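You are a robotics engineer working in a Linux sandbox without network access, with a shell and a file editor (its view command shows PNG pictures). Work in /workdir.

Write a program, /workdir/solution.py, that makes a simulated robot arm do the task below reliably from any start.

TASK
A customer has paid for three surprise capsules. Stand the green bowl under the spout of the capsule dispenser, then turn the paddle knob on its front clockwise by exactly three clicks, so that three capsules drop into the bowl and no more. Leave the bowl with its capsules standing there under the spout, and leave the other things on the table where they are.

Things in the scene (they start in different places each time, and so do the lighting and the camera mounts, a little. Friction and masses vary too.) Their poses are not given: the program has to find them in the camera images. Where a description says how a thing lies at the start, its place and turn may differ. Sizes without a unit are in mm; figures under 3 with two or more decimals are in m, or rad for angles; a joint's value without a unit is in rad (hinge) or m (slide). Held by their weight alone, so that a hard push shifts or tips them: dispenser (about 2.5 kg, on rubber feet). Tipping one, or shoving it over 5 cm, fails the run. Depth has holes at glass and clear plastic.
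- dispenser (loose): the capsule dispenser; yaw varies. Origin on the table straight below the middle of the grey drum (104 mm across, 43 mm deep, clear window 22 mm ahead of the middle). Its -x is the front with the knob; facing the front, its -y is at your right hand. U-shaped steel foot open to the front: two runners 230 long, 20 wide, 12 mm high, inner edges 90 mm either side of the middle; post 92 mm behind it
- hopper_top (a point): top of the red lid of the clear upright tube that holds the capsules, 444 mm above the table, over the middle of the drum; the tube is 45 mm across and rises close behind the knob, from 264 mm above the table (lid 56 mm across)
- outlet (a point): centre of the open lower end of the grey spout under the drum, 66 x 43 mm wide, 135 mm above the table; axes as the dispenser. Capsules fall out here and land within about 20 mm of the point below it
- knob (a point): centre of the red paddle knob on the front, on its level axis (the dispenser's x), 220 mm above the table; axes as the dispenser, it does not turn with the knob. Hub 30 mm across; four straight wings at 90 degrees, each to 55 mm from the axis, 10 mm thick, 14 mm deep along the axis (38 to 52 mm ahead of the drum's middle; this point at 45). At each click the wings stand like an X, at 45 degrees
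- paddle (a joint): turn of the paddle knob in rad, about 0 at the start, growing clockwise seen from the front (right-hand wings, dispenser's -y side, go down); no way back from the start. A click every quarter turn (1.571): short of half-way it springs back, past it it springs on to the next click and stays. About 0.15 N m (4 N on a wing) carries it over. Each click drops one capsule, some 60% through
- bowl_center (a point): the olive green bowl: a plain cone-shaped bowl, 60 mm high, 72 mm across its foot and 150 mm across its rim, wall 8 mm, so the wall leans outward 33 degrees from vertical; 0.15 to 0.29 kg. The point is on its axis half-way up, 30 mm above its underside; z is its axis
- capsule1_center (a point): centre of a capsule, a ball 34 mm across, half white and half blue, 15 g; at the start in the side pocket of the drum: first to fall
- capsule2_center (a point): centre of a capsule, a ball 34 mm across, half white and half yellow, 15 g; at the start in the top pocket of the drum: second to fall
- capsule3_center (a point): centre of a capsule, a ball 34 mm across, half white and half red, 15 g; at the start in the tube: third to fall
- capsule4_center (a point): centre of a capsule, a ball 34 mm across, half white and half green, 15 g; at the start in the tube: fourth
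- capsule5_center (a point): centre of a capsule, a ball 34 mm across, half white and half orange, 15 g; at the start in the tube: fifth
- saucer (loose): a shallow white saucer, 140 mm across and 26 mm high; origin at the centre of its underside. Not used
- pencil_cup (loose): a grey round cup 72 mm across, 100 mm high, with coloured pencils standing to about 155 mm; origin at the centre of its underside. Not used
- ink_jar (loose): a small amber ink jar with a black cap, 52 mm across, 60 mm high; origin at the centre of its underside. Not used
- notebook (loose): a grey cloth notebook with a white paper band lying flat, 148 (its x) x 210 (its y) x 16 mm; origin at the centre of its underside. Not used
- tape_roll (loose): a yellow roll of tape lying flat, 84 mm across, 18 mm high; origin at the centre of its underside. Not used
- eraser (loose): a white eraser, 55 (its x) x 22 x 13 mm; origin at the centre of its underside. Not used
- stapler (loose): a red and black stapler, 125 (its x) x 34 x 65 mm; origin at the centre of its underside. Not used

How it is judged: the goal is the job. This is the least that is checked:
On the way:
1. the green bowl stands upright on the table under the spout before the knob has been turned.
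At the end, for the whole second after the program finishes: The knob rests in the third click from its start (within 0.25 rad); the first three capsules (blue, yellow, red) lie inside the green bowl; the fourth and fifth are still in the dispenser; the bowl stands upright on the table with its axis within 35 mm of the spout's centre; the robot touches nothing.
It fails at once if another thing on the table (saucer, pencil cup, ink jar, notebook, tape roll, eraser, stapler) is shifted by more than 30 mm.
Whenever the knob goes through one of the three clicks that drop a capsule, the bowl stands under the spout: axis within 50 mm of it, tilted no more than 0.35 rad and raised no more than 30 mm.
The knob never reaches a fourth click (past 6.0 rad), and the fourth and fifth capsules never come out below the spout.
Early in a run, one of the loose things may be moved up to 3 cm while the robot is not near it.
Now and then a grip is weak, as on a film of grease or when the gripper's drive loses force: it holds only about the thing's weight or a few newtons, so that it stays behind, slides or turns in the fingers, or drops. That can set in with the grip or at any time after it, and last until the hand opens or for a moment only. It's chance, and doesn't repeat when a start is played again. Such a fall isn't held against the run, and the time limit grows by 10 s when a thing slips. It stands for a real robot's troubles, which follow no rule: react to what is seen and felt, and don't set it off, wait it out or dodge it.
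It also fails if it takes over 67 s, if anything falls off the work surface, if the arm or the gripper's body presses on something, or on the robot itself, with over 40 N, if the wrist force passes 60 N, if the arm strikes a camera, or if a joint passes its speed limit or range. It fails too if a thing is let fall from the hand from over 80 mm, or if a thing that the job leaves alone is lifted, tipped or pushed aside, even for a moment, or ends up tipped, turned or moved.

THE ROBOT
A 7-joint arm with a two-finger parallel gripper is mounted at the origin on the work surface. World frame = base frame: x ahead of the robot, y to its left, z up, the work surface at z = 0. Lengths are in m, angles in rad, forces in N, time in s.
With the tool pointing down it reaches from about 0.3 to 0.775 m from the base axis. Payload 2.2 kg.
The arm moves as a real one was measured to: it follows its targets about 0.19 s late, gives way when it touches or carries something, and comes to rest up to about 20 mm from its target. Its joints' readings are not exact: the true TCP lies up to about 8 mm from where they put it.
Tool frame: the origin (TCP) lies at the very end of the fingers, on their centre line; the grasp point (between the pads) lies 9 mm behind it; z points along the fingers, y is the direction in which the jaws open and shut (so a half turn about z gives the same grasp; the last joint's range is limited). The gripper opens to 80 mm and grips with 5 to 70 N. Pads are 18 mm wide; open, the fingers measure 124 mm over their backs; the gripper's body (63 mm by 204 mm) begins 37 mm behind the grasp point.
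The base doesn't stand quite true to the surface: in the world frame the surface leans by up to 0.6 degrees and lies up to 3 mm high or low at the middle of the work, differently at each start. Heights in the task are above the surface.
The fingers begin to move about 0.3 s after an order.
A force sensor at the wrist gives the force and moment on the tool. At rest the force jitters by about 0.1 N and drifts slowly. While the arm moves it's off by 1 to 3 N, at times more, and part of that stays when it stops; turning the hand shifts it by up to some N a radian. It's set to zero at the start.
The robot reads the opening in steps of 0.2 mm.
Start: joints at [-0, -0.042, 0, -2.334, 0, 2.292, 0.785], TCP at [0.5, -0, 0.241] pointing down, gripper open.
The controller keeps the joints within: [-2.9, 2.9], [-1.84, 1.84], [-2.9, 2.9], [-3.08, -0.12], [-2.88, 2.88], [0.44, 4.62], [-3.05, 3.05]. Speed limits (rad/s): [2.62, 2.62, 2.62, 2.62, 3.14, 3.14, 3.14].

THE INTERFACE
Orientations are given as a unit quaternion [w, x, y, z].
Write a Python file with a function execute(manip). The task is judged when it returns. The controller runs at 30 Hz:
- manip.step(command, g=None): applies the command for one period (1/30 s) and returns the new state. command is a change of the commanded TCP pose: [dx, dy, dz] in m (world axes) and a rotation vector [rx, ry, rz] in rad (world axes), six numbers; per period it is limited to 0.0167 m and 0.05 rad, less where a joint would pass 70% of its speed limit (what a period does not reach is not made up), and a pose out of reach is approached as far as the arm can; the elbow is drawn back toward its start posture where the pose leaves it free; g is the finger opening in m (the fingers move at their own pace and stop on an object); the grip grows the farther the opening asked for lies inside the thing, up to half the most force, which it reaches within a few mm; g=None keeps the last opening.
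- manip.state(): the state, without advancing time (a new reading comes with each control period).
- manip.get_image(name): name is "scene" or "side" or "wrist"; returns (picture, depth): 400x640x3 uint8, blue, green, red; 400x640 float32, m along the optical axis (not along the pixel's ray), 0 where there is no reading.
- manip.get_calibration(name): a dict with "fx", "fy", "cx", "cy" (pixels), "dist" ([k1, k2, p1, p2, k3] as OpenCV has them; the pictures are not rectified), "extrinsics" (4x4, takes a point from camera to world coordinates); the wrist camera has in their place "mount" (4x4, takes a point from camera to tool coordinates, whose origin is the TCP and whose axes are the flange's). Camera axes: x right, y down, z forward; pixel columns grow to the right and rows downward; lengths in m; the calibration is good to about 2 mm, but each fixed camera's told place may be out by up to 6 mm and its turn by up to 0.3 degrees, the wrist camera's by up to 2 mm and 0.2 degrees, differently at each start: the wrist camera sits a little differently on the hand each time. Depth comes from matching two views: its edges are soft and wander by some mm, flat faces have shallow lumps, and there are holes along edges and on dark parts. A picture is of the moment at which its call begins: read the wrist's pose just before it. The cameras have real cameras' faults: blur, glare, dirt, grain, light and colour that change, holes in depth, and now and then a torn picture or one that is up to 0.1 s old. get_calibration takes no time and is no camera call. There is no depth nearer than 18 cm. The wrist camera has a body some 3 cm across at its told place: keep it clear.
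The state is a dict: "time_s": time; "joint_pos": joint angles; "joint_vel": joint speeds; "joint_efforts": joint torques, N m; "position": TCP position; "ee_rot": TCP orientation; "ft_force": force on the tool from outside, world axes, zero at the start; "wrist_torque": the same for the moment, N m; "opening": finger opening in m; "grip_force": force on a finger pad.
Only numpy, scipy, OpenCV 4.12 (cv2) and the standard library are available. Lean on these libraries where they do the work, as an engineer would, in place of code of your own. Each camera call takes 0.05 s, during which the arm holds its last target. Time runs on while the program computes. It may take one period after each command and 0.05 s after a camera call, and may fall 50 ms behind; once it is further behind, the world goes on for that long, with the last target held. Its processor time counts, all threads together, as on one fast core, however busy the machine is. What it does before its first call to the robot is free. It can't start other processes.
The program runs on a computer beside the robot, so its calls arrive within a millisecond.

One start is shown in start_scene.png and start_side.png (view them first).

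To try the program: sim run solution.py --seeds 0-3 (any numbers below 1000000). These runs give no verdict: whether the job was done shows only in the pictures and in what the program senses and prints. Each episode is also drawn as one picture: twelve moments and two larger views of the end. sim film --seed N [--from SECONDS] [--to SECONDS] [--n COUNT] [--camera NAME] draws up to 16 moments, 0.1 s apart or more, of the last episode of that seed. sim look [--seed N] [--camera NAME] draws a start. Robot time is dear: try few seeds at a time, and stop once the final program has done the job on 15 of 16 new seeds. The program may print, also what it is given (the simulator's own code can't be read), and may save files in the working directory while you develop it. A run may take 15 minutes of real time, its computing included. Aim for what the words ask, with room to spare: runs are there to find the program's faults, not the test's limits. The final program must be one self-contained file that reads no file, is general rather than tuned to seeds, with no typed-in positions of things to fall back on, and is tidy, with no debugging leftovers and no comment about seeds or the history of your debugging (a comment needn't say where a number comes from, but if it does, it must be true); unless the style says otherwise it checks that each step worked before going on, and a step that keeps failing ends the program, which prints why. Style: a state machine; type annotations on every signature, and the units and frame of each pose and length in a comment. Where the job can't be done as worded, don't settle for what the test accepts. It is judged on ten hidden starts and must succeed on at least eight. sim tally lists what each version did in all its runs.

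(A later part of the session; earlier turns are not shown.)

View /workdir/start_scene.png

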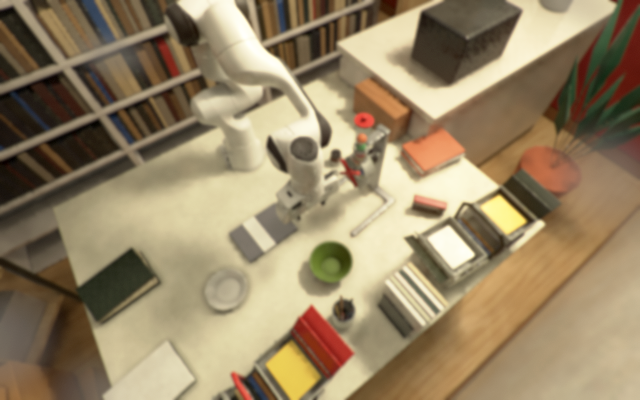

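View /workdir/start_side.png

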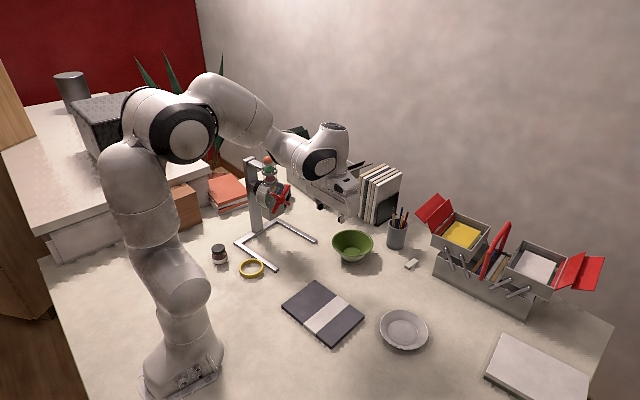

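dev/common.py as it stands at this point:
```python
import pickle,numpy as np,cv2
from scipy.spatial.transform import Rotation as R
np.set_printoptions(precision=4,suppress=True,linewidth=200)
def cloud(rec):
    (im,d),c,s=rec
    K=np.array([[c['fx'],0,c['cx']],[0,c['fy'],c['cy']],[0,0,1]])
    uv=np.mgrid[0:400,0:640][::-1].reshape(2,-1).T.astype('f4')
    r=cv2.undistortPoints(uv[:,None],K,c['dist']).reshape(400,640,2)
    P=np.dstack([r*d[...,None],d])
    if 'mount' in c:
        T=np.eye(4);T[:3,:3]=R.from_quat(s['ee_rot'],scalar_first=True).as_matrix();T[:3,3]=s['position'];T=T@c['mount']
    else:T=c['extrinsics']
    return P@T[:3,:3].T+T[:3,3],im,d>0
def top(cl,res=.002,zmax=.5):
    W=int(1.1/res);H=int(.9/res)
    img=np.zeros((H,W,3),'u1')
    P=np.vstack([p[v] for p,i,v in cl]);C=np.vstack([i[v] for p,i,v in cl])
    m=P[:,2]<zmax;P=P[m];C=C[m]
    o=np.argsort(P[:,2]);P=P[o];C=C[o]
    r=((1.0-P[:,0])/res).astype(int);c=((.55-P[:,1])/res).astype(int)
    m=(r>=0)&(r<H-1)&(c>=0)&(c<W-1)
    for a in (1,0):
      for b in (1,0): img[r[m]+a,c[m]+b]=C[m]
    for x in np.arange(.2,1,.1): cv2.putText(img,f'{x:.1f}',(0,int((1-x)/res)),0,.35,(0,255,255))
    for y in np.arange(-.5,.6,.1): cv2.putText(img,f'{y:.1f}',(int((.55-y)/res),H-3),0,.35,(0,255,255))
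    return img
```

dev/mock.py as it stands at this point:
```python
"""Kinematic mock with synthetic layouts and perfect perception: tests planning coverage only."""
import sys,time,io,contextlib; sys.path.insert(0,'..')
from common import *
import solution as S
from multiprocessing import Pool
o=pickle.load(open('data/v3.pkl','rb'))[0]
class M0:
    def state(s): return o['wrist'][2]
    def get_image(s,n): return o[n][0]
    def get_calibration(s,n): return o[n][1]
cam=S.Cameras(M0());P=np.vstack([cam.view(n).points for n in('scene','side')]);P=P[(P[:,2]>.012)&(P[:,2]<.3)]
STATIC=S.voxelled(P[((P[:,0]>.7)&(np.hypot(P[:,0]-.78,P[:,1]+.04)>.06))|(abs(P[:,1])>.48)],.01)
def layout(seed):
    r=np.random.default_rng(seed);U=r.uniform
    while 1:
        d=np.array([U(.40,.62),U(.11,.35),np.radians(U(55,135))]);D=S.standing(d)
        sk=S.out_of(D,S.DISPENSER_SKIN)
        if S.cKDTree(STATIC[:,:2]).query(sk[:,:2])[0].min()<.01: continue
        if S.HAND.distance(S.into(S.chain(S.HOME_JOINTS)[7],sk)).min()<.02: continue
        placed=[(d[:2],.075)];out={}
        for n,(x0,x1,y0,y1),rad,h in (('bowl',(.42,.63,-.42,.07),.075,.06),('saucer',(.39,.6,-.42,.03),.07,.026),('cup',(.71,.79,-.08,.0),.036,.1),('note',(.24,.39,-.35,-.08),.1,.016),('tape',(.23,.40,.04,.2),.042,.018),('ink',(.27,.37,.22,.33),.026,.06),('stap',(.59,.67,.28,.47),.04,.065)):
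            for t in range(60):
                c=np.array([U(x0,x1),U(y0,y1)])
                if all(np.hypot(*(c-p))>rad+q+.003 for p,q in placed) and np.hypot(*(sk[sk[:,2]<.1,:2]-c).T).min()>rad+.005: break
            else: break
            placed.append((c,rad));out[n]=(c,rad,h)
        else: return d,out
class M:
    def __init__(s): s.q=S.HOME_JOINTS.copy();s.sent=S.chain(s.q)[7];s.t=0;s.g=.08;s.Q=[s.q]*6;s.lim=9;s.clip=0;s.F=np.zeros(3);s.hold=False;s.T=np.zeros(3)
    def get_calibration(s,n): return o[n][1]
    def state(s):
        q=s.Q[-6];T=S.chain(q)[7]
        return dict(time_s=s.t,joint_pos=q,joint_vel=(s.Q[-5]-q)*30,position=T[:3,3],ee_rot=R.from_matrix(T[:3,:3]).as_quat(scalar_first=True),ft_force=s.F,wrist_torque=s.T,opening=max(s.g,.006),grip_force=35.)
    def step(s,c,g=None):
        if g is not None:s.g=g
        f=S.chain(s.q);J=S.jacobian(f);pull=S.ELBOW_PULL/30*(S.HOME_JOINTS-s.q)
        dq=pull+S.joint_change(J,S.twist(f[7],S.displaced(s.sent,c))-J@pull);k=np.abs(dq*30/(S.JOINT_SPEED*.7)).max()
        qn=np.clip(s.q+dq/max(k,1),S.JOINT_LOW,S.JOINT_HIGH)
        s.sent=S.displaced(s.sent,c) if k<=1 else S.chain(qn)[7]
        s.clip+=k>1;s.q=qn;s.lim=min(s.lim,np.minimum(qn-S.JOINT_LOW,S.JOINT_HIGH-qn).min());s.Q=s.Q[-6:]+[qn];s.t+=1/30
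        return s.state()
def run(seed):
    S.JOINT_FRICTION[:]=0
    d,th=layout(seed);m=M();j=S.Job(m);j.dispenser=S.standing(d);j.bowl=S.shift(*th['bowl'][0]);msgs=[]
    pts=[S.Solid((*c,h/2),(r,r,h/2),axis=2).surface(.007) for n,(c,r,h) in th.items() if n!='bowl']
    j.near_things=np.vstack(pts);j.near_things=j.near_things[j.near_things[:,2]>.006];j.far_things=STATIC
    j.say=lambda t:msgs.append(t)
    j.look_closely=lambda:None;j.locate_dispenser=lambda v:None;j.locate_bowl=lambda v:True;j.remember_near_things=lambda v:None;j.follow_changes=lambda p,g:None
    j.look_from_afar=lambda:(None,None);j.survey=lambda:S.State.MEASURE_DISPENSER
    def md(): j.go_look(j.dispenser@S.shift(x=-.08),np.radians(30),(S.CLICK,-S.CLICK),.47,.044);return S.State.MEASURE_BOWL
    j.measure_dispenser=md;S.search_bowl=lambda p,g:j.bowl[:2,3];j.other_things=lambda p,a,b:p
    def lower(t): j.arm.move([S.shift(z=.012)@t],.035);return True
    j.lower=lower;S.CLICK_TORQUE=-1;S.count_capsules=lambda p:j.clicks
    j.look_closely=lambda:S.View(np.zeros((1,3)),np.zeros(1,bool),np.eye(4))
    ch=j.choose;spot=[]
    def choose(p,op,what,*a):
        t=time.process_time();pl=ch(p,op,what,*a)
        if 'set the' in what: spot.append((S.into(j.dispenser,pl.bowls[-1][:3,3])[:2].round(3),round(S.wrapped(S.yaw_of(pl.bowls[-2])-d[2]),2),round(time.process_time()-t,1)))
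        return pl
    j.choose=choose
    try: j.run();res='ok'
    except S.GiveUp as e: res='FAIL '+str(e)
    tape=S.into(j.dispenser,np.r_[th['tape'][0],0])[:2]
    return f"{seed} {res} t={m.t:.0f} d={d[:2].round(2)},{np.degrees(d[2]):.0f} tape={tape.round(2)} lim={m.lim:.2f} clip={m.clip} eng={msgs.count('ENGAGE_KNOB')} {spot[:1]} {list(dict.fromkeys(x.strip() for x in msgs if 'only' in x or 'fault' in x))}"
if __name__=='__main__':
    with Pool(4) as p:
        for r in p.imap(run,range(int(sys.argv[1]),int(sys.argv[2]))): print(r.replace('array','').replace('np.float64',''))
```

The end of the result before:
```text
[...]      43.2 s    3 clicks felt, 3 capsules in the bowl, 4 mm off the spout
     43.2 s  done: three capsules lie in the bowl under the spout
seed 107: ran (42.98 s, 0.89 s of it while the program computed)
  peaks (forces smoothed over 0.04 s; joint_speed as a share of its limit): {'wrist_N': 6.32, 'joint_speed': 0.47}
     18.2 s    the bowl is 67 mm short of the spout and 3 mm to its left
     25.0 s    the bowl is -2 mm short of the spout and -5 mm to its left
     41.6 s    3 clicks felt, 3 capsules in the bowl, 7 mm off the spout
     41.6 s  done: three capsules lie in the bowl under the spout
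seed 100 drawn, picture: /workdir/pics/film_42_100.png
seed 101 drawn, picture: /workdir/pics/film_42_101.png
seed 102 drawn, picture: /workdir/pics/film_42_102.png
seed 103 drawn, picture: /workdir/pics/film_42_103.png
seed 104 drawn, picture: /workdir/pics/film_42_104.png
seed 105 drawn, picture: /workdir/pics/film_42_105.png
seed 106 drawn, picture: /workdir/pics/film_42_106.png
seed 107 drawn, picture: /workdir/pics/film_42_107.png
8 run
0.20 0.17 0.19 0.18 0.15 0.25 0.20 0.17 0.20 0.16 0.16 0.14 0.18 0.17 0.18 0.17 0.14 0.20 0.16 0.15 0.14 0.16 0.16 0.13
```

```bash
cd /workdir; cat > dev/ends.py <<'E'
import cv2,sys,glob,numpy as np
T=[]
for s in sys.argv[1:]:
    f=sorted(glob.glob(f'/workdir/pics/film_*_{s}.png'))[-1];im=cv2.imread(f);t=im[675:,:];t=cv2.resize(t,None,fx=.8,fy=.8,interpolation=cv2.INTER_AREA);cv2.putText(t,s,(5,40),0,.8,(0,255,255),2);T.append(t)
cv2.imwrite('/workdir/m.png',np.vstack([np.hstack(T[i:i+2]) for i in range(0,len(T),2)]))
E
python3 dev/ends.py 100 101 102 103 104 105 106 107; sim film --seed 103 --from 0 --to 51 --n 2 --camera side
```

View /workdir/m.png

```text
picture: /workdir/pics/part_0_103.png
```

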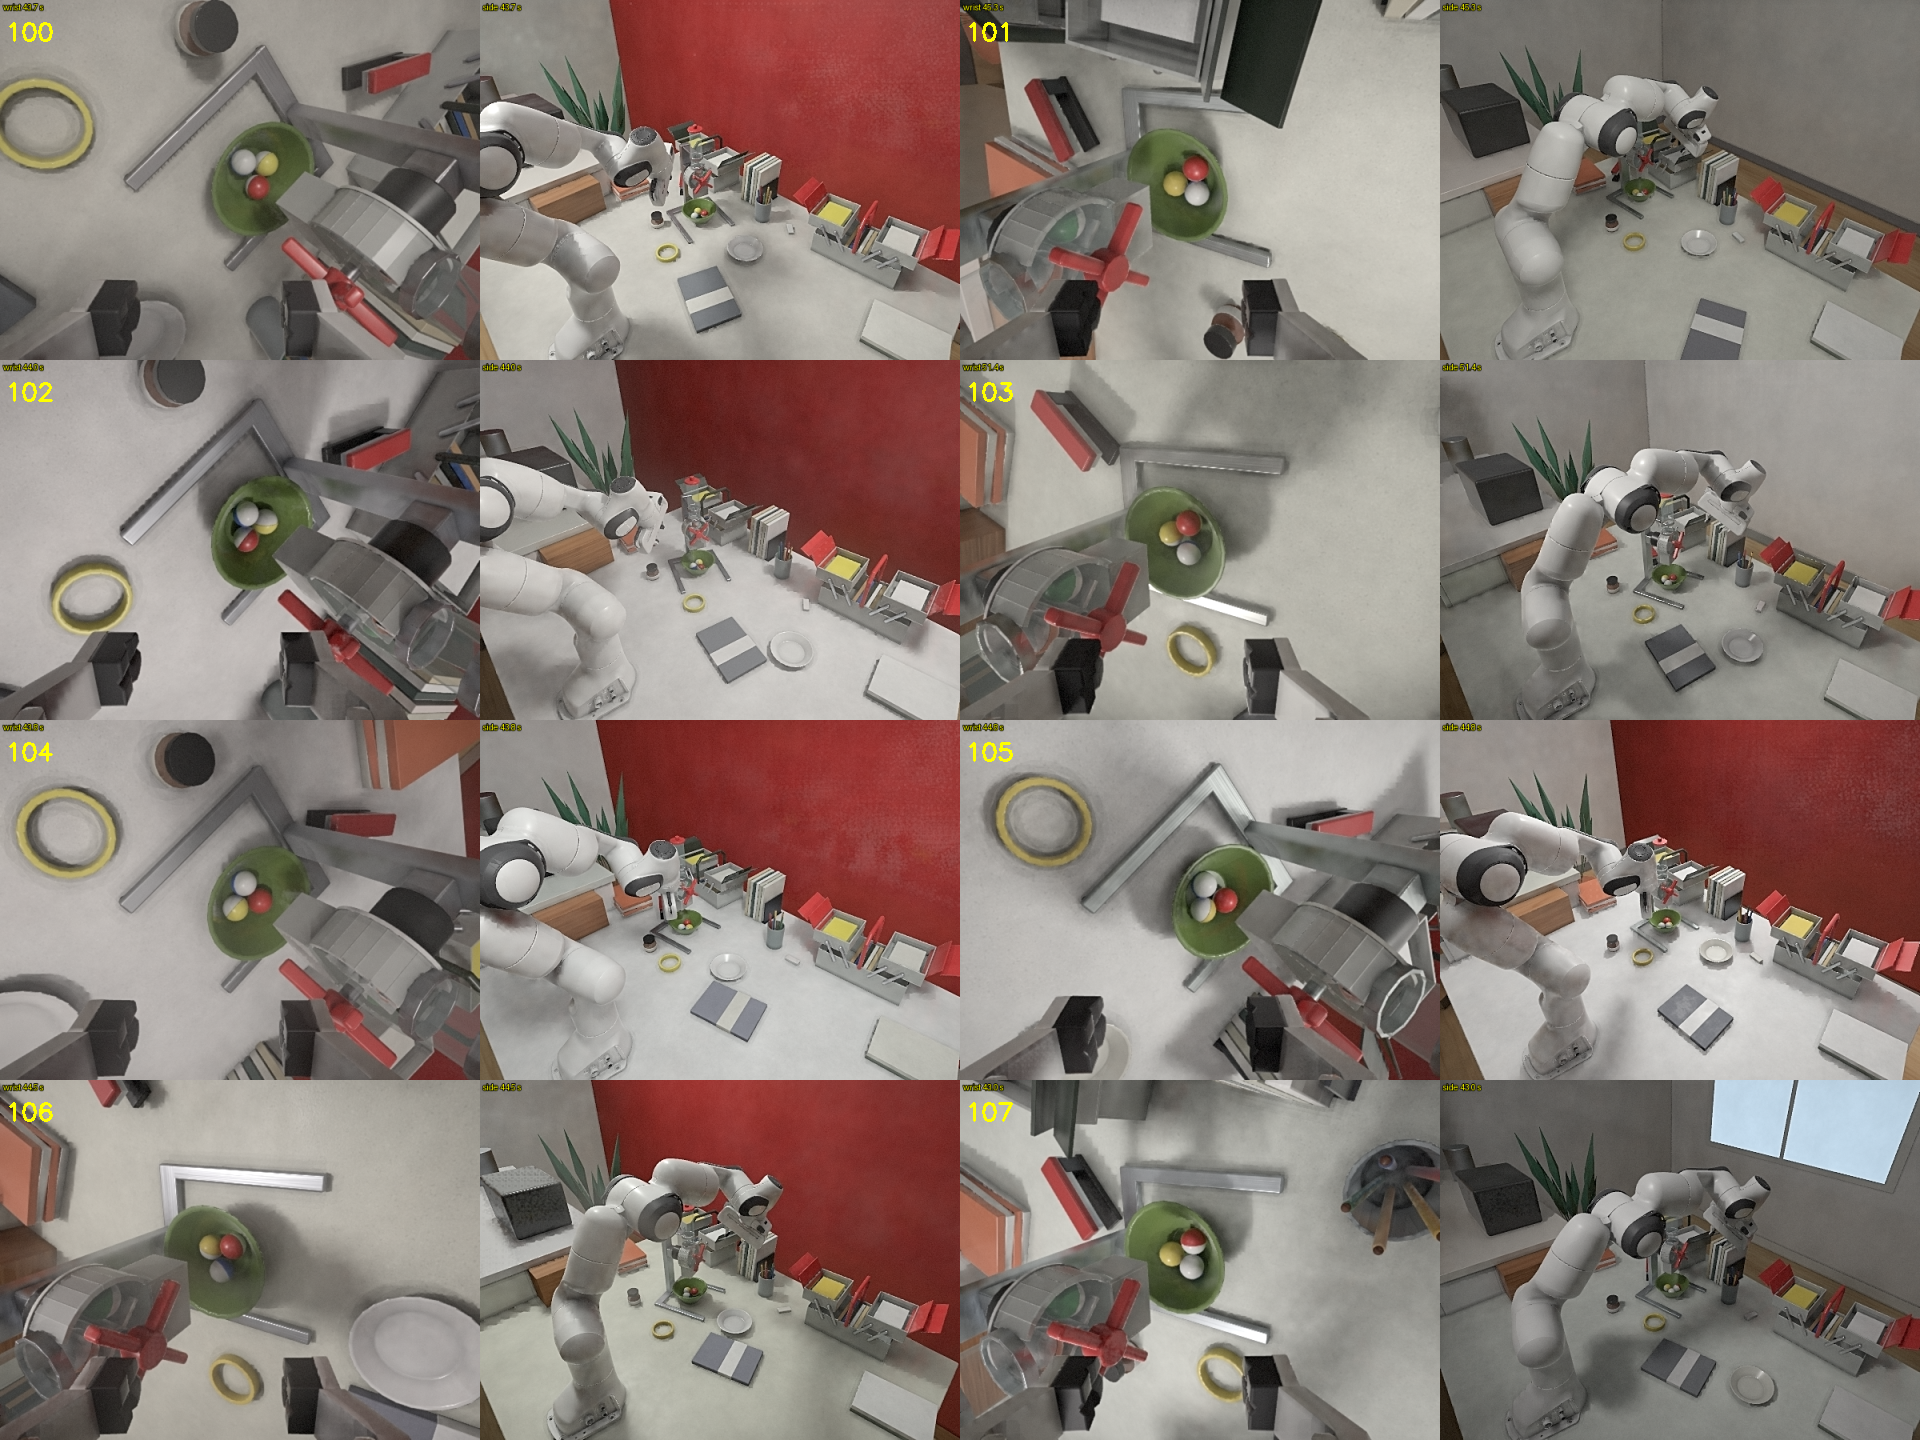

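```bash
cd /workdir/dev; export OMP_NUM_THREADS=1 OPENBLAS_NUM_THREADS=1; python3 - <<'E'
from common import *
o=pickle.load(open('data/v3.pkl','rb'))[0]
P=np.vstack([(lambda c:c[0][c[2]])(cloud(o[n])) for n in('scene','side')])
m=(P[:,0]<-.16)&(P[:,2]>.15)&(abs(P[:,1])<.45)
print('nearest thing behind the base: x =',np.percentile(P[m,0],[99.9,99]))
E
python3 - <<'E'
s=open('mock.py').read()
s=s.replace("s.clip+=k>1;","s.clip+=k>1;s.q2=min(getattr(s,'q2',0),qn[1]);s.ex=min(getattr(s,'ex',9),S.chain(qn)[2:4,0,3].min());").replace("clip={m.clip}","q2={m.q2:.2f} ex={m.ex:.2f} clip={m.clip}")
open('mock.py','w').write(s)
E
python3 mock.py 0 32 | grep -o "t=.*clip" | sed 's/tape=[^]]*]//' | sort -t= -k5 -n | head -8
```

```text
nearest thing behind the base: x = [-0.6133 -0.621 ]
t=37 d=[0.43 0.23],66  lim=0.13 q2=-0.84 ex=-0.23 clip
t=37 d=[0.45 0.21],62  lim=0.14 q2=-0.81 ex=-0.22 clip
t=38 d=[0.48 0.16],62  lim=0.17 q2=-0.80 ex=-0.23 clip
t=37 d=[0.47 0.21],101  lim=0.13 q2=-0.78 ex=-0.22 clip
t=36 d=[0.42 0.26],85  lim=0.10 q2=-0.76 ex=-0.22 clip
t=36 d=[0.52 0.19],85  lim=0.12 q2=-0.73 ex=-0.21 clip
t=38 d=[0.46 0.22],65  lim=0.12 q2=-0.71 ex=-0.21 clip
t=34 d=[0.49 0.28],77  lim=0.11 q2=-0.69 ex=-0.19 clip
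```

```bash
cd /workdir && md5sum solution.py && sim run solution.py --seeds 108-115 > dev/f2.txt; grep -v -E "printed|s  [A-Z_]+$|quarter" dev/f2.txt
```

```bash
cd /workdir && cat dev/ends.py; ls pics | tail -40
```

```text
4d19d95de39d4a5baeefe234b1315269  solution.py
seed 108: ran (45.88 s, 0.59 s of it while the program computed)
  peaks (forces smoothed over 0.04 s; joint_speed as a share of its limit): {'wrist_N': 6.36, 'joint_speed': 0.49}
     20.4 s    the bowl is 82 mm short of the spout and -2 mm to its left
     27.4 s    the bowl is -4 mm short of the spout and 4 mm to its left
     44.5 s    3 clicks felt, 3 capsules in the bowl, 6 mm off the spout
     44.5 s  done: three capsules lie in the bowl under the spout
seed 109: ran (44.93 s, 0.57 s of it while the program computed)
  peaks (forces smoothed over 0.04 s; joint_speed as a share of its limit): {'wrist_N': 7.93, 'joint_speed': 0.43}
     21.3 s    the bowl is 61 mm short of the spout and 4 mm to its left
     27.3 s    the bowl is -2 mm short of the spout and -4 mm to its left
     43.5 s    3 clicks felt, 3 capsules in the bowl, 4 mm off the spout
     43.5 s  done: three capsules lie in the bowl under the spout
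seed 110: ran (44.53 s, 0.65 s of it while the program computed)
  peaks (forces smoothed over 0.04 s; joint_speed as a share of its limit): {'wrist_N': 5.86, 'joint_speed': 0.48}
     20.0 s    the bowl is 85 mm short of the spout and 4 mm to its left
     27.7 s    the bowl is 1 mm short of the spout and 3 mm to its left
     43.2 s    3 clicks felt, 3 capsules in the bowl, 4 mm off the spout
     43.2 s  done: three capsules lie in the bowl under the spout
seed 111: ran (42.69 s, 0.47 s of it while the program computed)
  peaks (forces smoothed over 0.04 s; joint_speed as a share of its limit): {'wrist_N': 7.47, 'joint_speed': 0.46}
     20.0 s    the bowl is 86 mm short of the spout and 0 mm to its left
     26.4 s    the bowl is 2 mm short of the spout and 1 mm to its left
     41.3 s    3 clicks felt, 3 capsules in the bowl, 2 mm off the spout
     41.3 s  done: three capsules lie in the bowl under the spout
seed 112: ran (44.08 s, 0.5 s of it while the program computed)
  peaks (forces smoothed over 0.04 s; joint_speed as a share of its limit): {'wrist_N': 5.93, 'joint_speed': 0.45}
     20.4 s    the bowl is 84 mm short of the spout and 4 mm to its left
     26.9 s    the bowl is -3 mm short of the spout and -1 mm to its left
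     42.7 s    3 clicks felt, 3 capsules in the bowl, 3 mm off the spout
     42.7 s  done: three capsules lie in the bowl under the spout
seed 113: ran (43.49 s, 0.54 s of it while the program computed)
  peaks (forces smoothed over 0.04 s; joint_speed as a share of its limit): {'wrist_N': 7.44, 'joint_speed': 0.42}
     19.9 s    the bowl is 62 mm short of the spout and 1 mm to its left
     27.0 s    the bowl is -3 mm short of the spout and -3 mm to its left
     42.1 s    3 clicks felt, 3 capsules in the bowl, 4 mm off the spout
     42.1 s  done: three capsules lie in the bowl under the spout
seed 114: ran (39.12 s, 0.47 s of it while the program computed)
  peaks (forces smoothed over 0.04 s; joint_speed as a share of its limit): {'wrist_N': 6.95, 'joint_speed': 0.49}
     17.3 s    the bowl is 61 mm short of the spout and -3 mm to its left
     23.4 s    the bowl is -1 mm short of the spout and 1 mm to its left
     37.7 s    3 clicks felt, 3 capsules in the bowl, 2 mm off the spout
     37.7 s  done: three capsules lie in the bowl under the spout
seed 115: ran (32.97 s, 0.47 s of it while the program computed)
  peaks (forces smoothed over 0.04 s; joint_speed as a share of its limit): {'wrist_N': 5.63, 'joint_speed': 0.51}
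     12.7 s    only 1 mm of room to set the bowl down
     21.6 s    fault: the bowl does not stand upright on the table
     21.6 s    only 7 mm of room to look
     23.9 s    fault: there is no room to grasp the bowl
     26.1 s    only 2 mm of room to look
     27.6 s    fault: there is no room to grasp the bowl
     29.9 s    only 6 mm of room to look
     31.5 s  stopped: GRASP failed 3 times: there is no room to grasp the bowl
seed 108 drawn, picture: /workdir/pics/film_50_108.png
seed 109 drawn, picture: /workdir/pics/film_50_109.png
seed 110 drawn, picture: /workdir/pics/film_50_110.png
seed 111 drawn, picture: /workdir/pics/film_50_111.png
seed 112 drawn, picture: /workdir/pics/film_50_112.png
seed 113 drawn, picture: /workdir/pics/film_50_113.png
seed 114 drawn, picture: /workdir/pics/film_50_114.png
seed 115 drawn, picture: /workdir/pics/film_50_115.png
8 run
```

```text
import cv2,sys,glob,numpy as np
T=[]
for s in sys.argv[1:]:
    f=sorted(glob.glob(f'/workdir/pics/film_*_{s}.png'))[-1];im=cv2.imread(f);t=im[675:,:];t=cv2.resize(t,None,fx=.8,fy=.8,interpolation=cv2.INTER_AREA);cv2.putText(t,s,(5,40),0,.8,(0,255,255),2);T.append(t)
cv2.imwrite('/workdir/m.png',np.vstack([np.hstack(T[i:i+2]) for i in range(0,len(T),2)]))
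film_29_3.png
film_29_4.png
film_29_5.png
film_29_6.png
film_29_7.png
film_29_8.png
film_2_0.png
film_2_1.png
film_34_1.png
film_34_3.png
film_34_4.png
film_34_5.png
film_34_6.png
film_42_100.png
film_42_101.png
film_42_102.png
film_42_103.png
film_42_104.png
film_42_105.png
film_42_106.png
film_42_107.png
film_50_108.png
film_50_109.png
film_50_110.png
film_50_111.png
film_50_112.png
film_50_113.png
film_50_114.png
film_50_115.png
look_1.png
look_10.png
look_2.png
look_3.png
look_4.png
look_5.png
look_6.png
look_7.png
look_8.png
look_9.png
part_0_103.png
```

View /workdir/pics/film_50_115.png

```bash
cd /workdir && sed -n '/seed 115: ran/,$p' dev/f2.txt; python3 dev/ends.py 108 109 110 111 112 113 114 115
```

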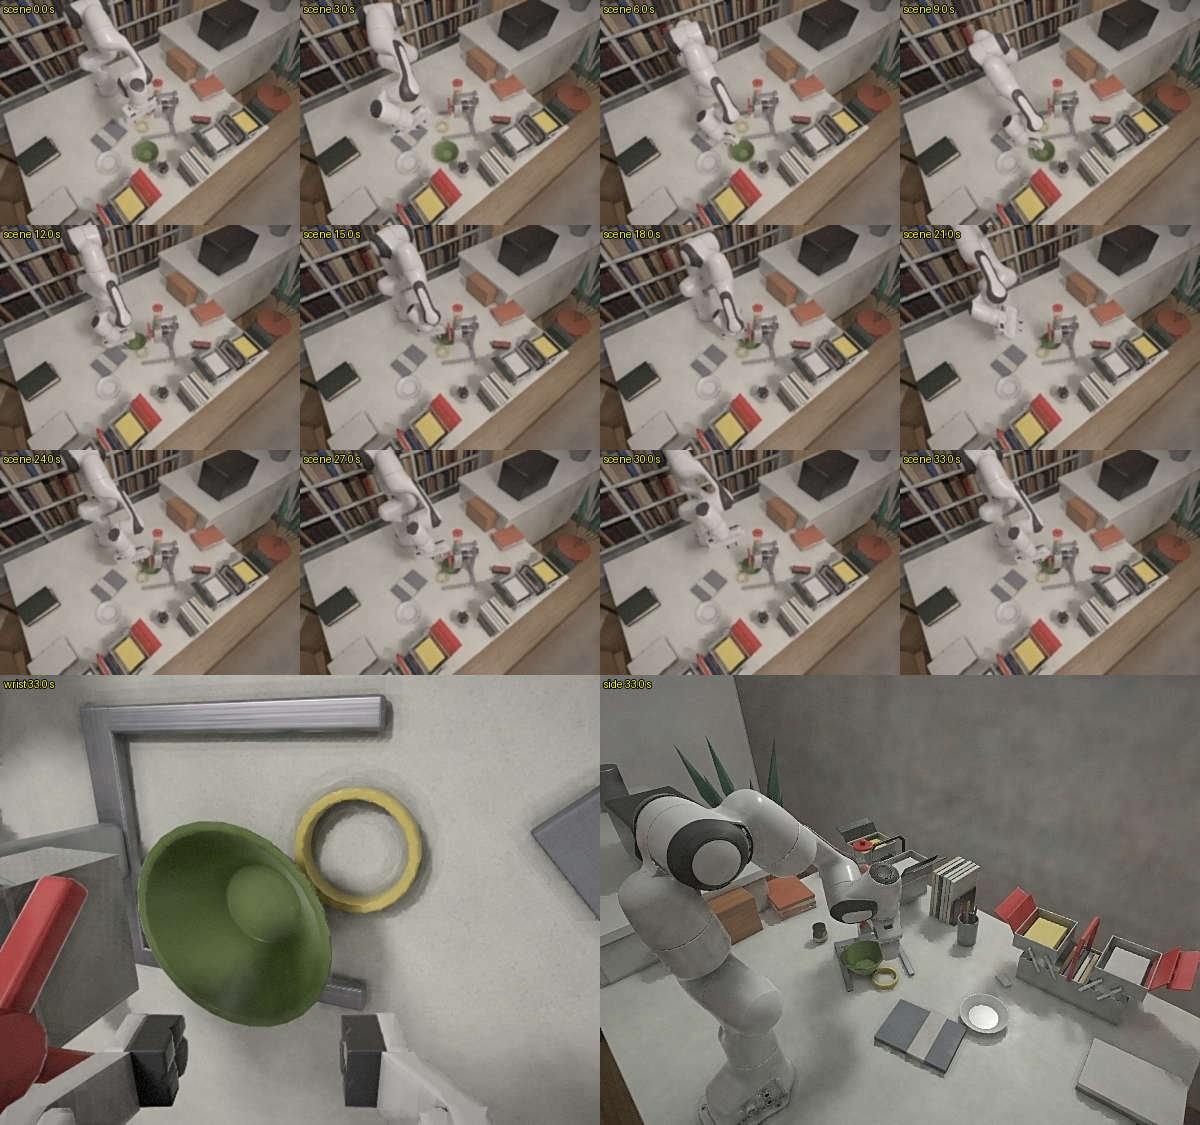

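```text
seed 115: ran (32.97 s, 0.47 s of it while the program computed)
  peaks (forces smoothed over 0.04 s; joint_speed as a share of its limit): {'wrist_N': 5.63, 'joint_speed': 0.51}
  printed:
      0.0 s  SURVEY
      0.1 s  MEASURE_DISPENSER
      2.4 s  MEASURE_BOWL
      5.0 s  GRASP
      9.1 s  CARRY
     12.7 s  SET_DOWN
     12.7 s    only 1 mm of room to set the bowl down
     19.2 s  CHECK_BOWL
     21.6 s    fault: the bowl does not stand upright on the table
     21.6 s  MEASURE_BOWL
     21.6 s    only 7 mm of room to look
     23.9 s  GRASP
     23.9 s    fault: there is no room to grasp the bowl
     23.9 s  LET_GO
     26.1 s  MEASURE_BOWL
     26.1 s    only 2 mm of room to look
     27.6 s  GRASP
     27.6 s    fault: there is no room to grasp the bowl
     27.6 s  LET_GO
     29.9 s  MEASURE_BOWL
     29.9 s    only 6 mm of room to look
     31.5 s  GRASP
     31.5 s  stopped: GRASP failed 3 times: there is no room to grasp the bowl
seed 108 drawn, picture: /workdir/pics/film_50_108.png
seed 109 drawn, picture: /workdir/pics/film_50_109.png
seed 110 drawn, picture: /workdir/pics/film_50_110.png
seed 111 drawn, picture: /workdir/pics/film_50_111.png
seed 112 drawn, picture: /workdir/pics/film_50_112.png
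seed 113 drawn, picture: /workdir/pics/film_50_113.png
seed 114 drawn, picture: /workdir/pics/film_50_114.png
seed 115 drawn, picture: /workdir/pics/film_50_115.png
8 run
```

View /workdir/m.png

View /workdir/pics/part_0_103.png

```bash
cd /workdir && grep -h -E "^seed [0-9]+: ran" dev/f1.txt dev/f2.txt; grep -h -E "only|fault" dev/f1.txt; python3 -c "
import cv2;print(cv2.imread('pics/part_0_103.png').shape)"; sim tally | tail -30
```

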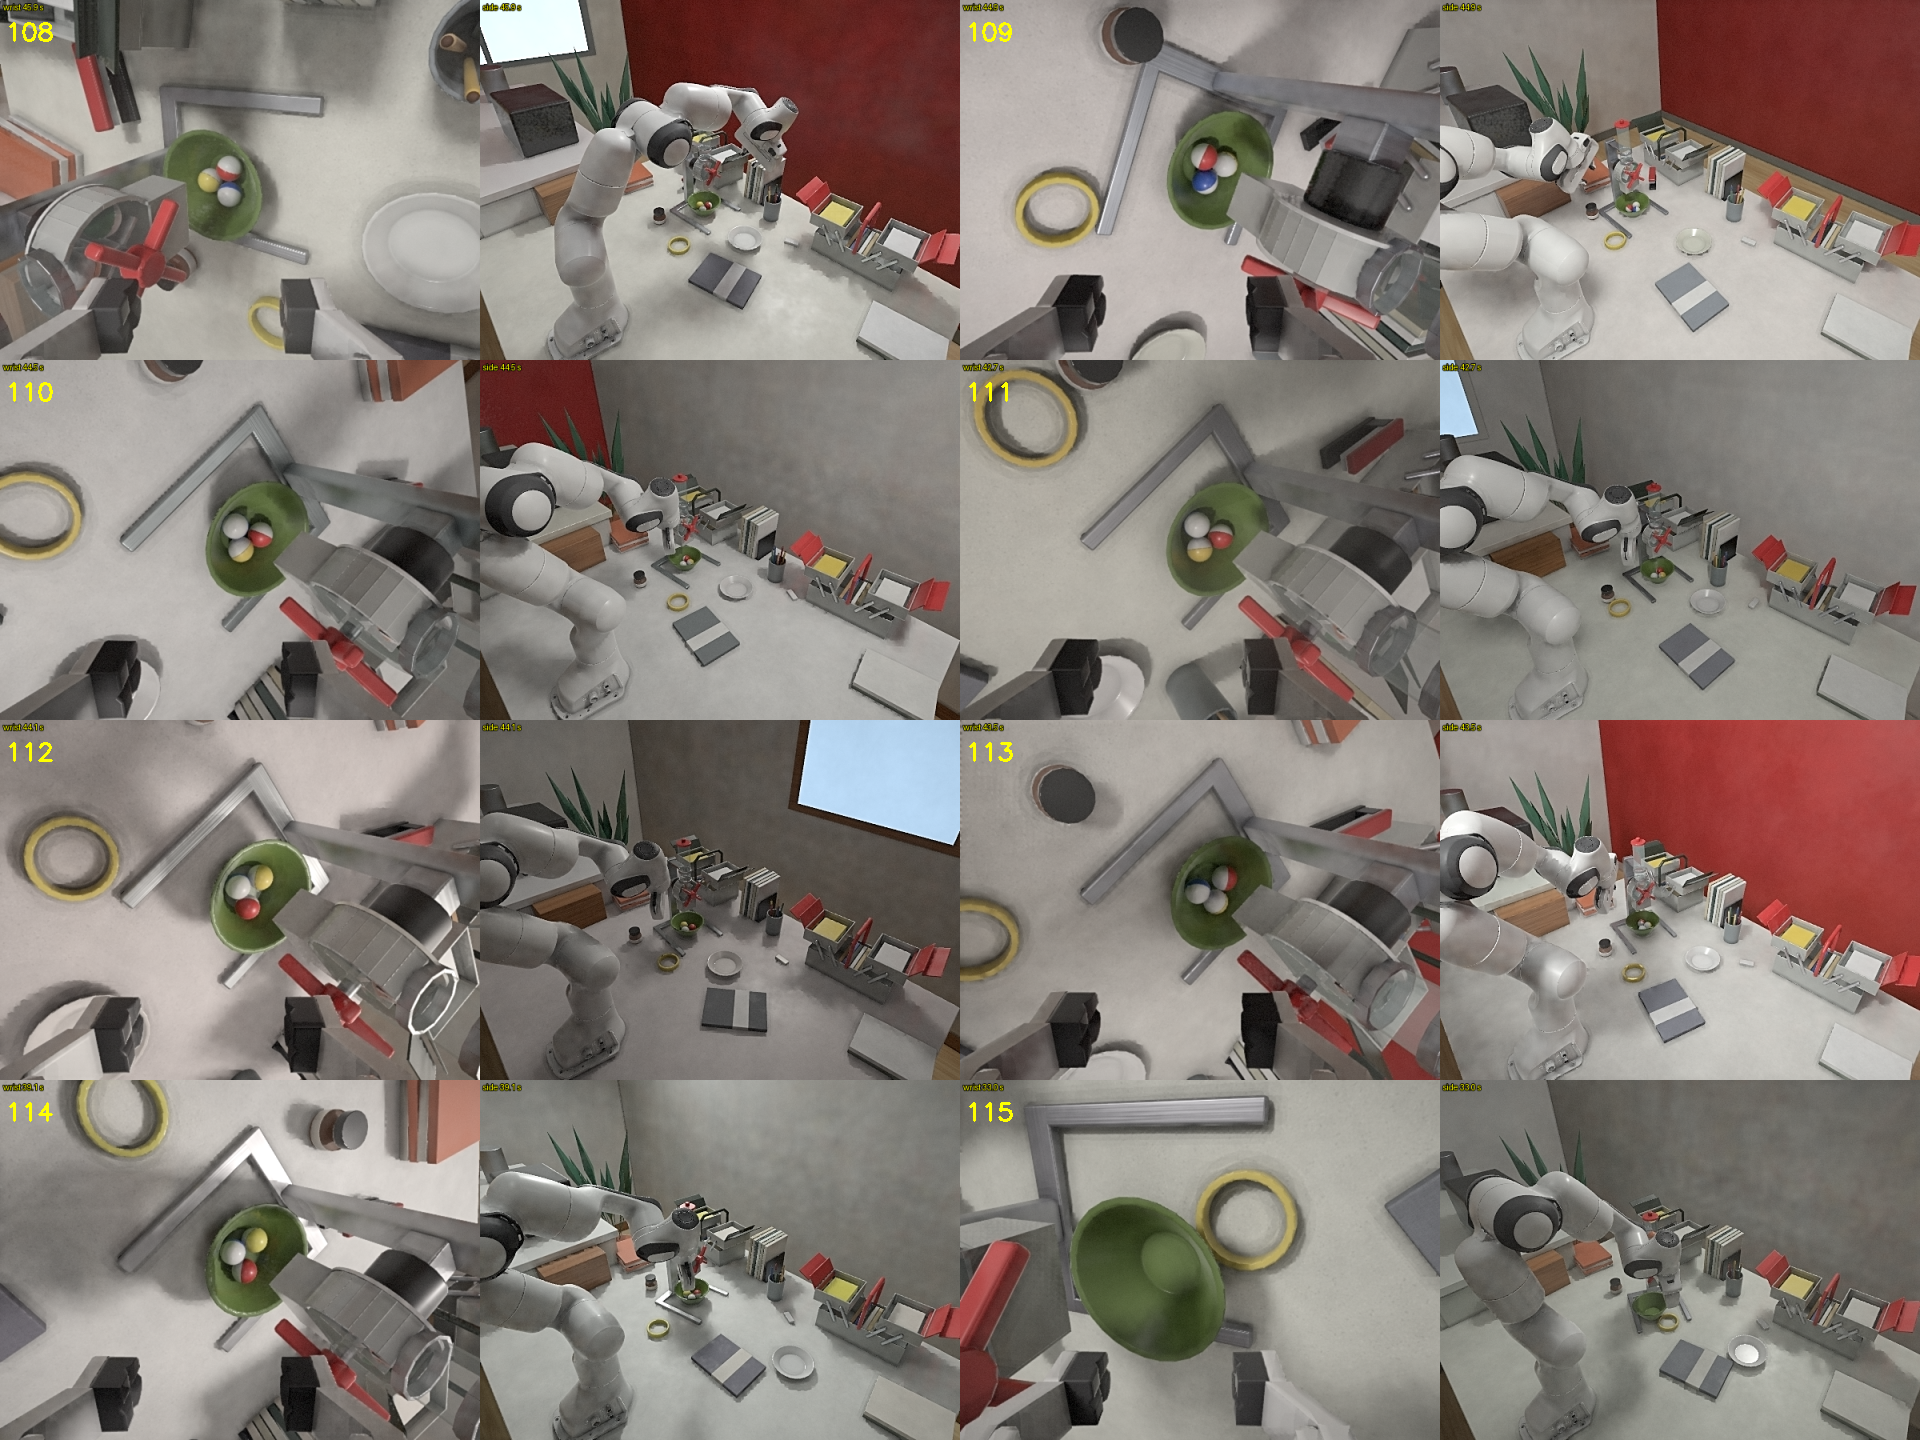

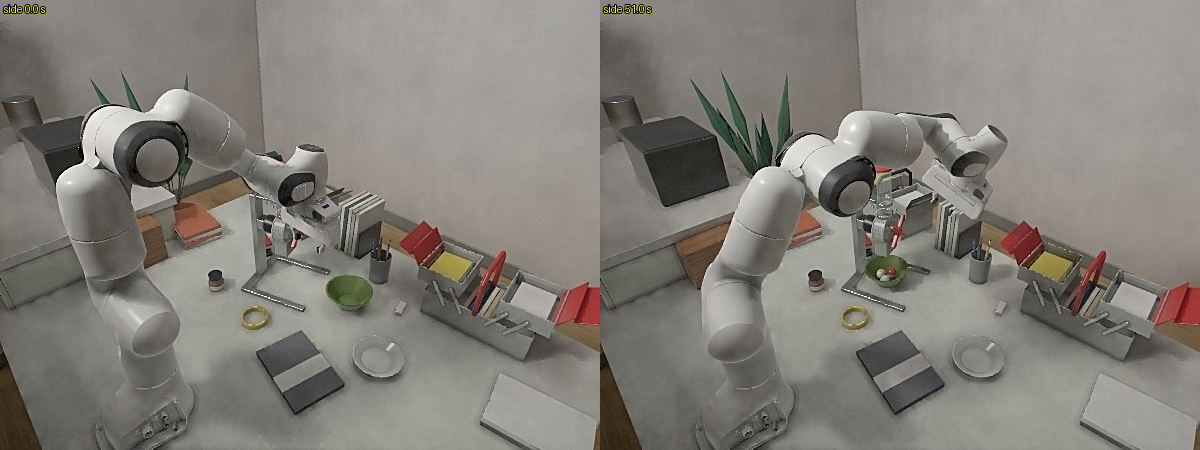

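```text
seed 100: ran (43.7 s, 0.28 s of it while the program computed)
seed 101: ran (45.32 s, 0.43 s of it while the program computed)
seed 102: ran (43.98 s, 0.37 s of it while the program computed)
seed 103: ran (51.37 s, 0.6 s of it while the program computed)
seed 104: ran (43.79 s, 0.38 s of it while the program computed)
seed 105: ran (44.75 s, 0.57 s of it while the program computed)
seed 106: ran (44.51 s, 0.53 s of it while the program computed)
seed 107: ran (42.98 s, 0.89 s of it while the program computed)
seed 108: ran (45.88 s, 0.59 s of it while the program computed)
seed 109: ran (44.93 s, 0.57 s of it while the program computed)
seed 110: ran (44.53 s, 0.65 s of it while the program computed)
seed 111: ran (42.69 s, 0.47 s of it while the program computed)
seed 112: ran (44.08 s, 0.5 s of it while the program computed)
seed 113: ran (43.49 s, 0.54 s of it while the program computed)
seed 114: ran (39.12 s, 0.47 s of it while the program computed)
seed 115: ran (32.97 s, 0.47 s of it while the program computed)
      8.5 s    fault: the bowl slipped
(450, 1200, 3)
version 1, dev/cap0.py: 2 runs, on seeds 0-1; peak wrist force 2 N, highest fall 0 mm, largest shift of a thing to be left alone 0 mm
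version 2, dev/cap1.py: 12 runs, on seeds 0-11; peak wrist force 2 N, highest fall 0 mm, largest shift of a thing to be left alone 0 mm
version 3, dev/run.py: 1 runs, on seeds 0; peak wrist force 8 N, highest fall 130 mm, largest shift of a thing to be left alone 0 mm
version 4, dev/run.py: 3 runs, on seeds 9-11; peak wrist force 17 N, highest fall 144 mm, largest shift of a thing to be left alone 7 mm
version 5, dev/run.py: 3 runs, on seeds 9-11; peak wrist force 11 N, highest fall 124 mm, largest shift of a thing to be left alone 0 mm
version 6, dev/run.py: 8 runs, on seeds 1-8; peak wrist force 15 N, highest fall 147 mm, largest shift of a thing to be left alone 0 mm
version 7, dev/run.py: 5 runs, on seeds 1,3-6; peak wrist force 8 N, highest fall 147 mm, largest shift of a thing to be left alone 7 mm
version 8, solution.py as it stands: 16 runs, on seeds 100-115; peak wrist force 8 N, highest fall 146 mm, largest shift of a thing to be left alone 2 mm
```

```bash
cd /workdir && cat > dev/ov2.py <<'E'
import re,subprocess,cv2,numpy as np,glob,os
txt=open('dev/f1.txt').read()+open('dev/f2.txt').read()
T=[]
for s,t in re.findall(r'seed (\d+): ran \(([\d.]+) s',txt):
    out=subprocess.run(f'sim film --seed {s} --from 0 --to {float(t)-.2:.1f} --n 2 --camera side',shell=True,capture_output=True,text=True).stdout
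    f=re.findall(r'/workdir/pics/\S+png',out)[-1]
    im=cv2.imread(f);a,b=[cv2.cvtColor(x,cv2.COLOR_BGR2GRAY).astype(np.float32) for x in(im[:,:600],im[:,600:])]
    b*=np.median(a)/np.median(b)
    o=np.clip(np.dstack([b,b,a]),0,255).astype(np.uint8)[170:440,150:480]
    o=cv2.resize(o,None,fx=1.5,fy=1.5,interpolation=cv2.INTER_CUBIC);cv2.putText(o,s,(5,25),0,.8,(0,255,255),2);T.append(o)
cv2.imwrite('m2.png',np.vstack([np.hstack(T[i:i+4]) for i in range(0,16,4)]))
E
python3 dev/ov2.py; sim film --seed 115 --from 13 --to 22 --n 12 --camera wrist
```

```text
picture: /workdir/pics/part_17_115.png
```

View /workdir/m2.png

View /workdir/pics/part_17_115.png

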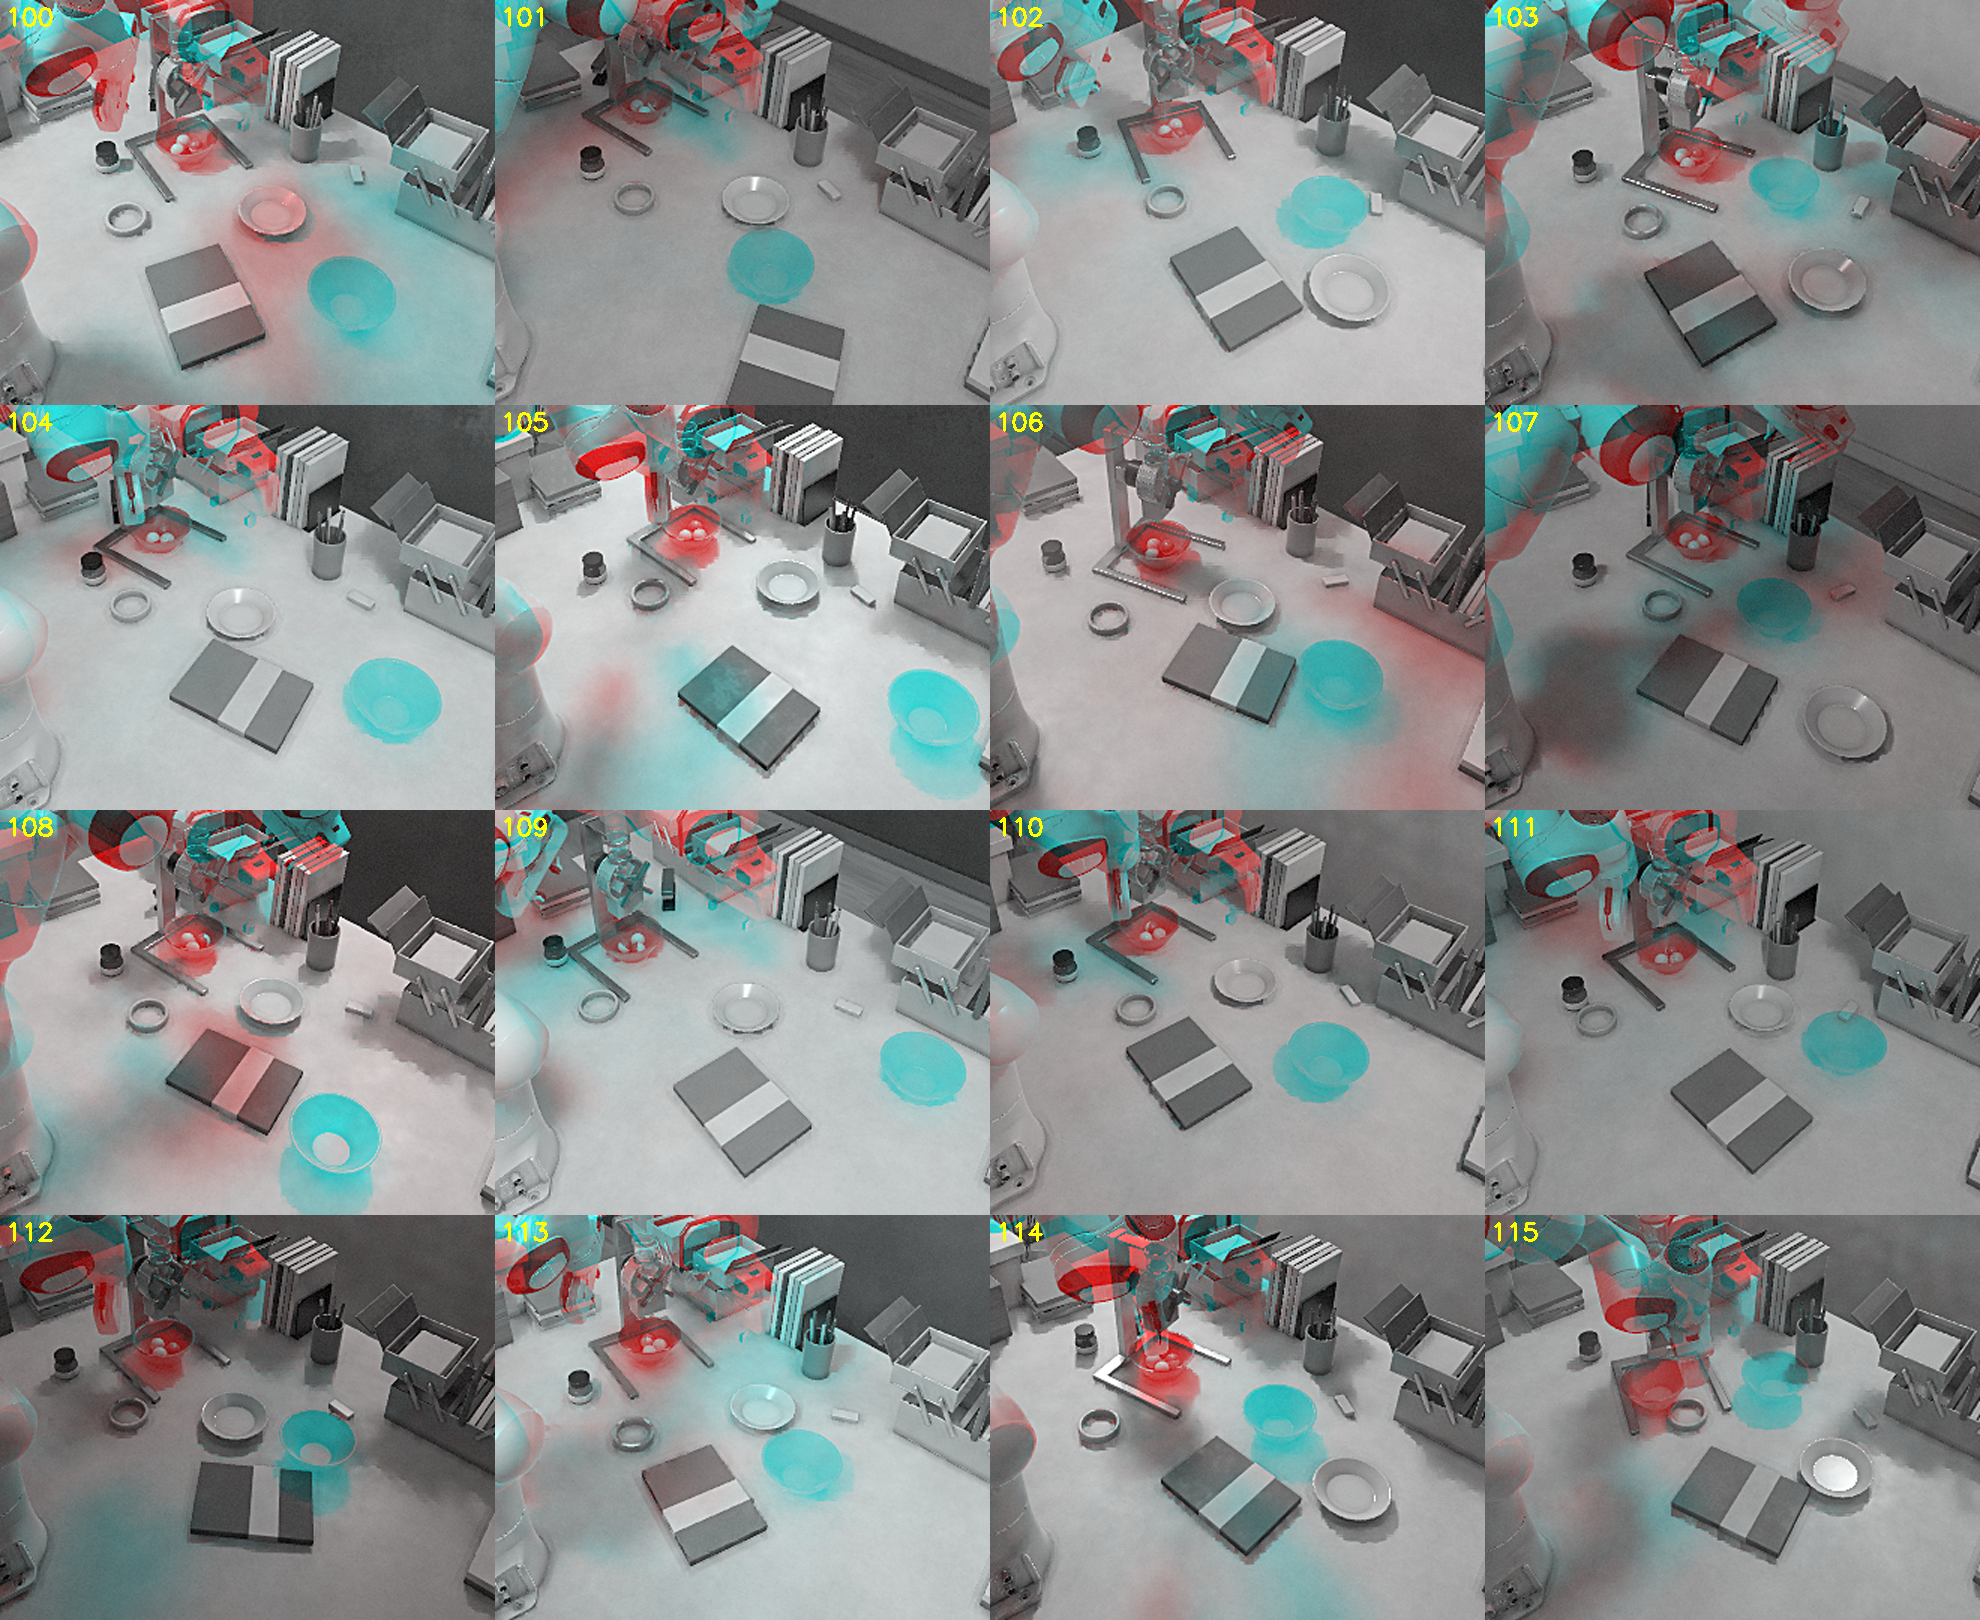

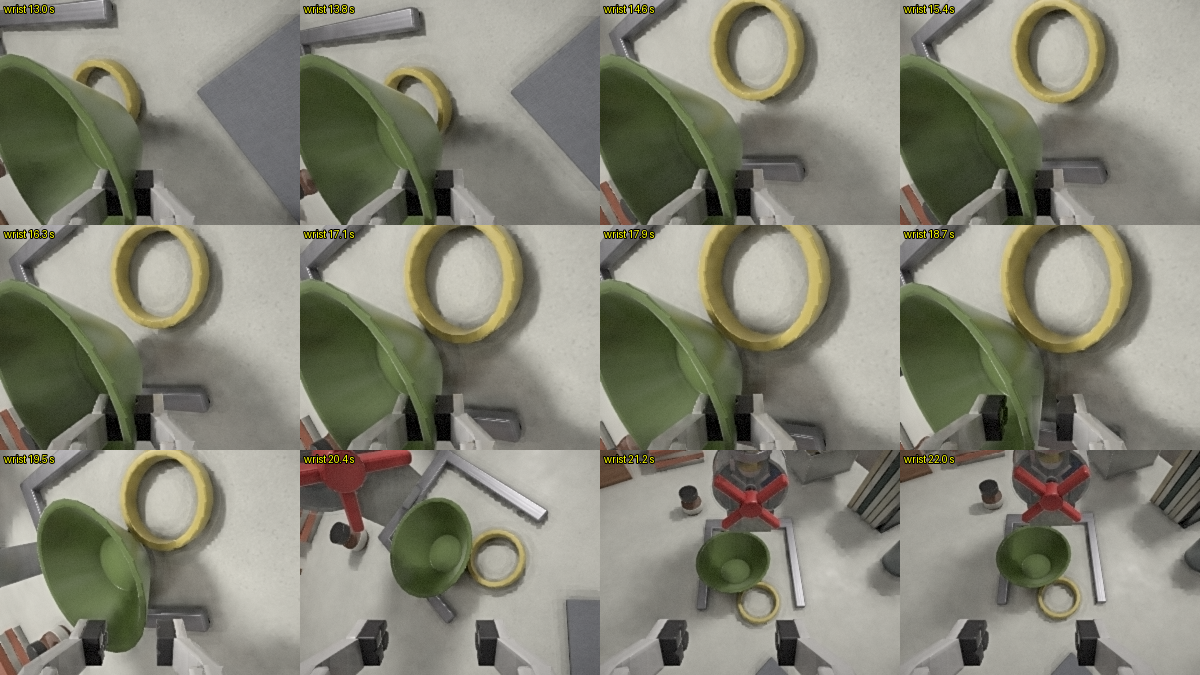

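```bash
cd /workdir && rm -f m.png m2.png && rm -rf __pycache__ && md5sum solution.py && grep -nE "^(import|from) " solution.py; grep -niE "open\(|np\.(load|save)|imread|imwrite|pickle|seed|debug|todo" solution.py; ls
```

```text
4d19d95de39d4a5baeefe234b1315269  solution.py
14:from __future__ import annotations
16:from collections import deque
17:from contextlib import suppress
18:from dataclasses import dataclass, field
19:from enum import Enum, auto
20:from functools import cache, partial
21:from itertools import product
22:from operator import attrgetter
23:from typing import Any, Callable, Iterable, Sequence
25:import cv2
26:import numpy as np
27:from scipy import ndimage
28:from scipy.optimize import least_squares
29:from scipy.spatial import cKDTree
30:from scipy.spatial.distance import cdist
31:from scipy.spatial.transform import Rotation
dev
pics
solution.py
start_scene.png
start_side.png
```

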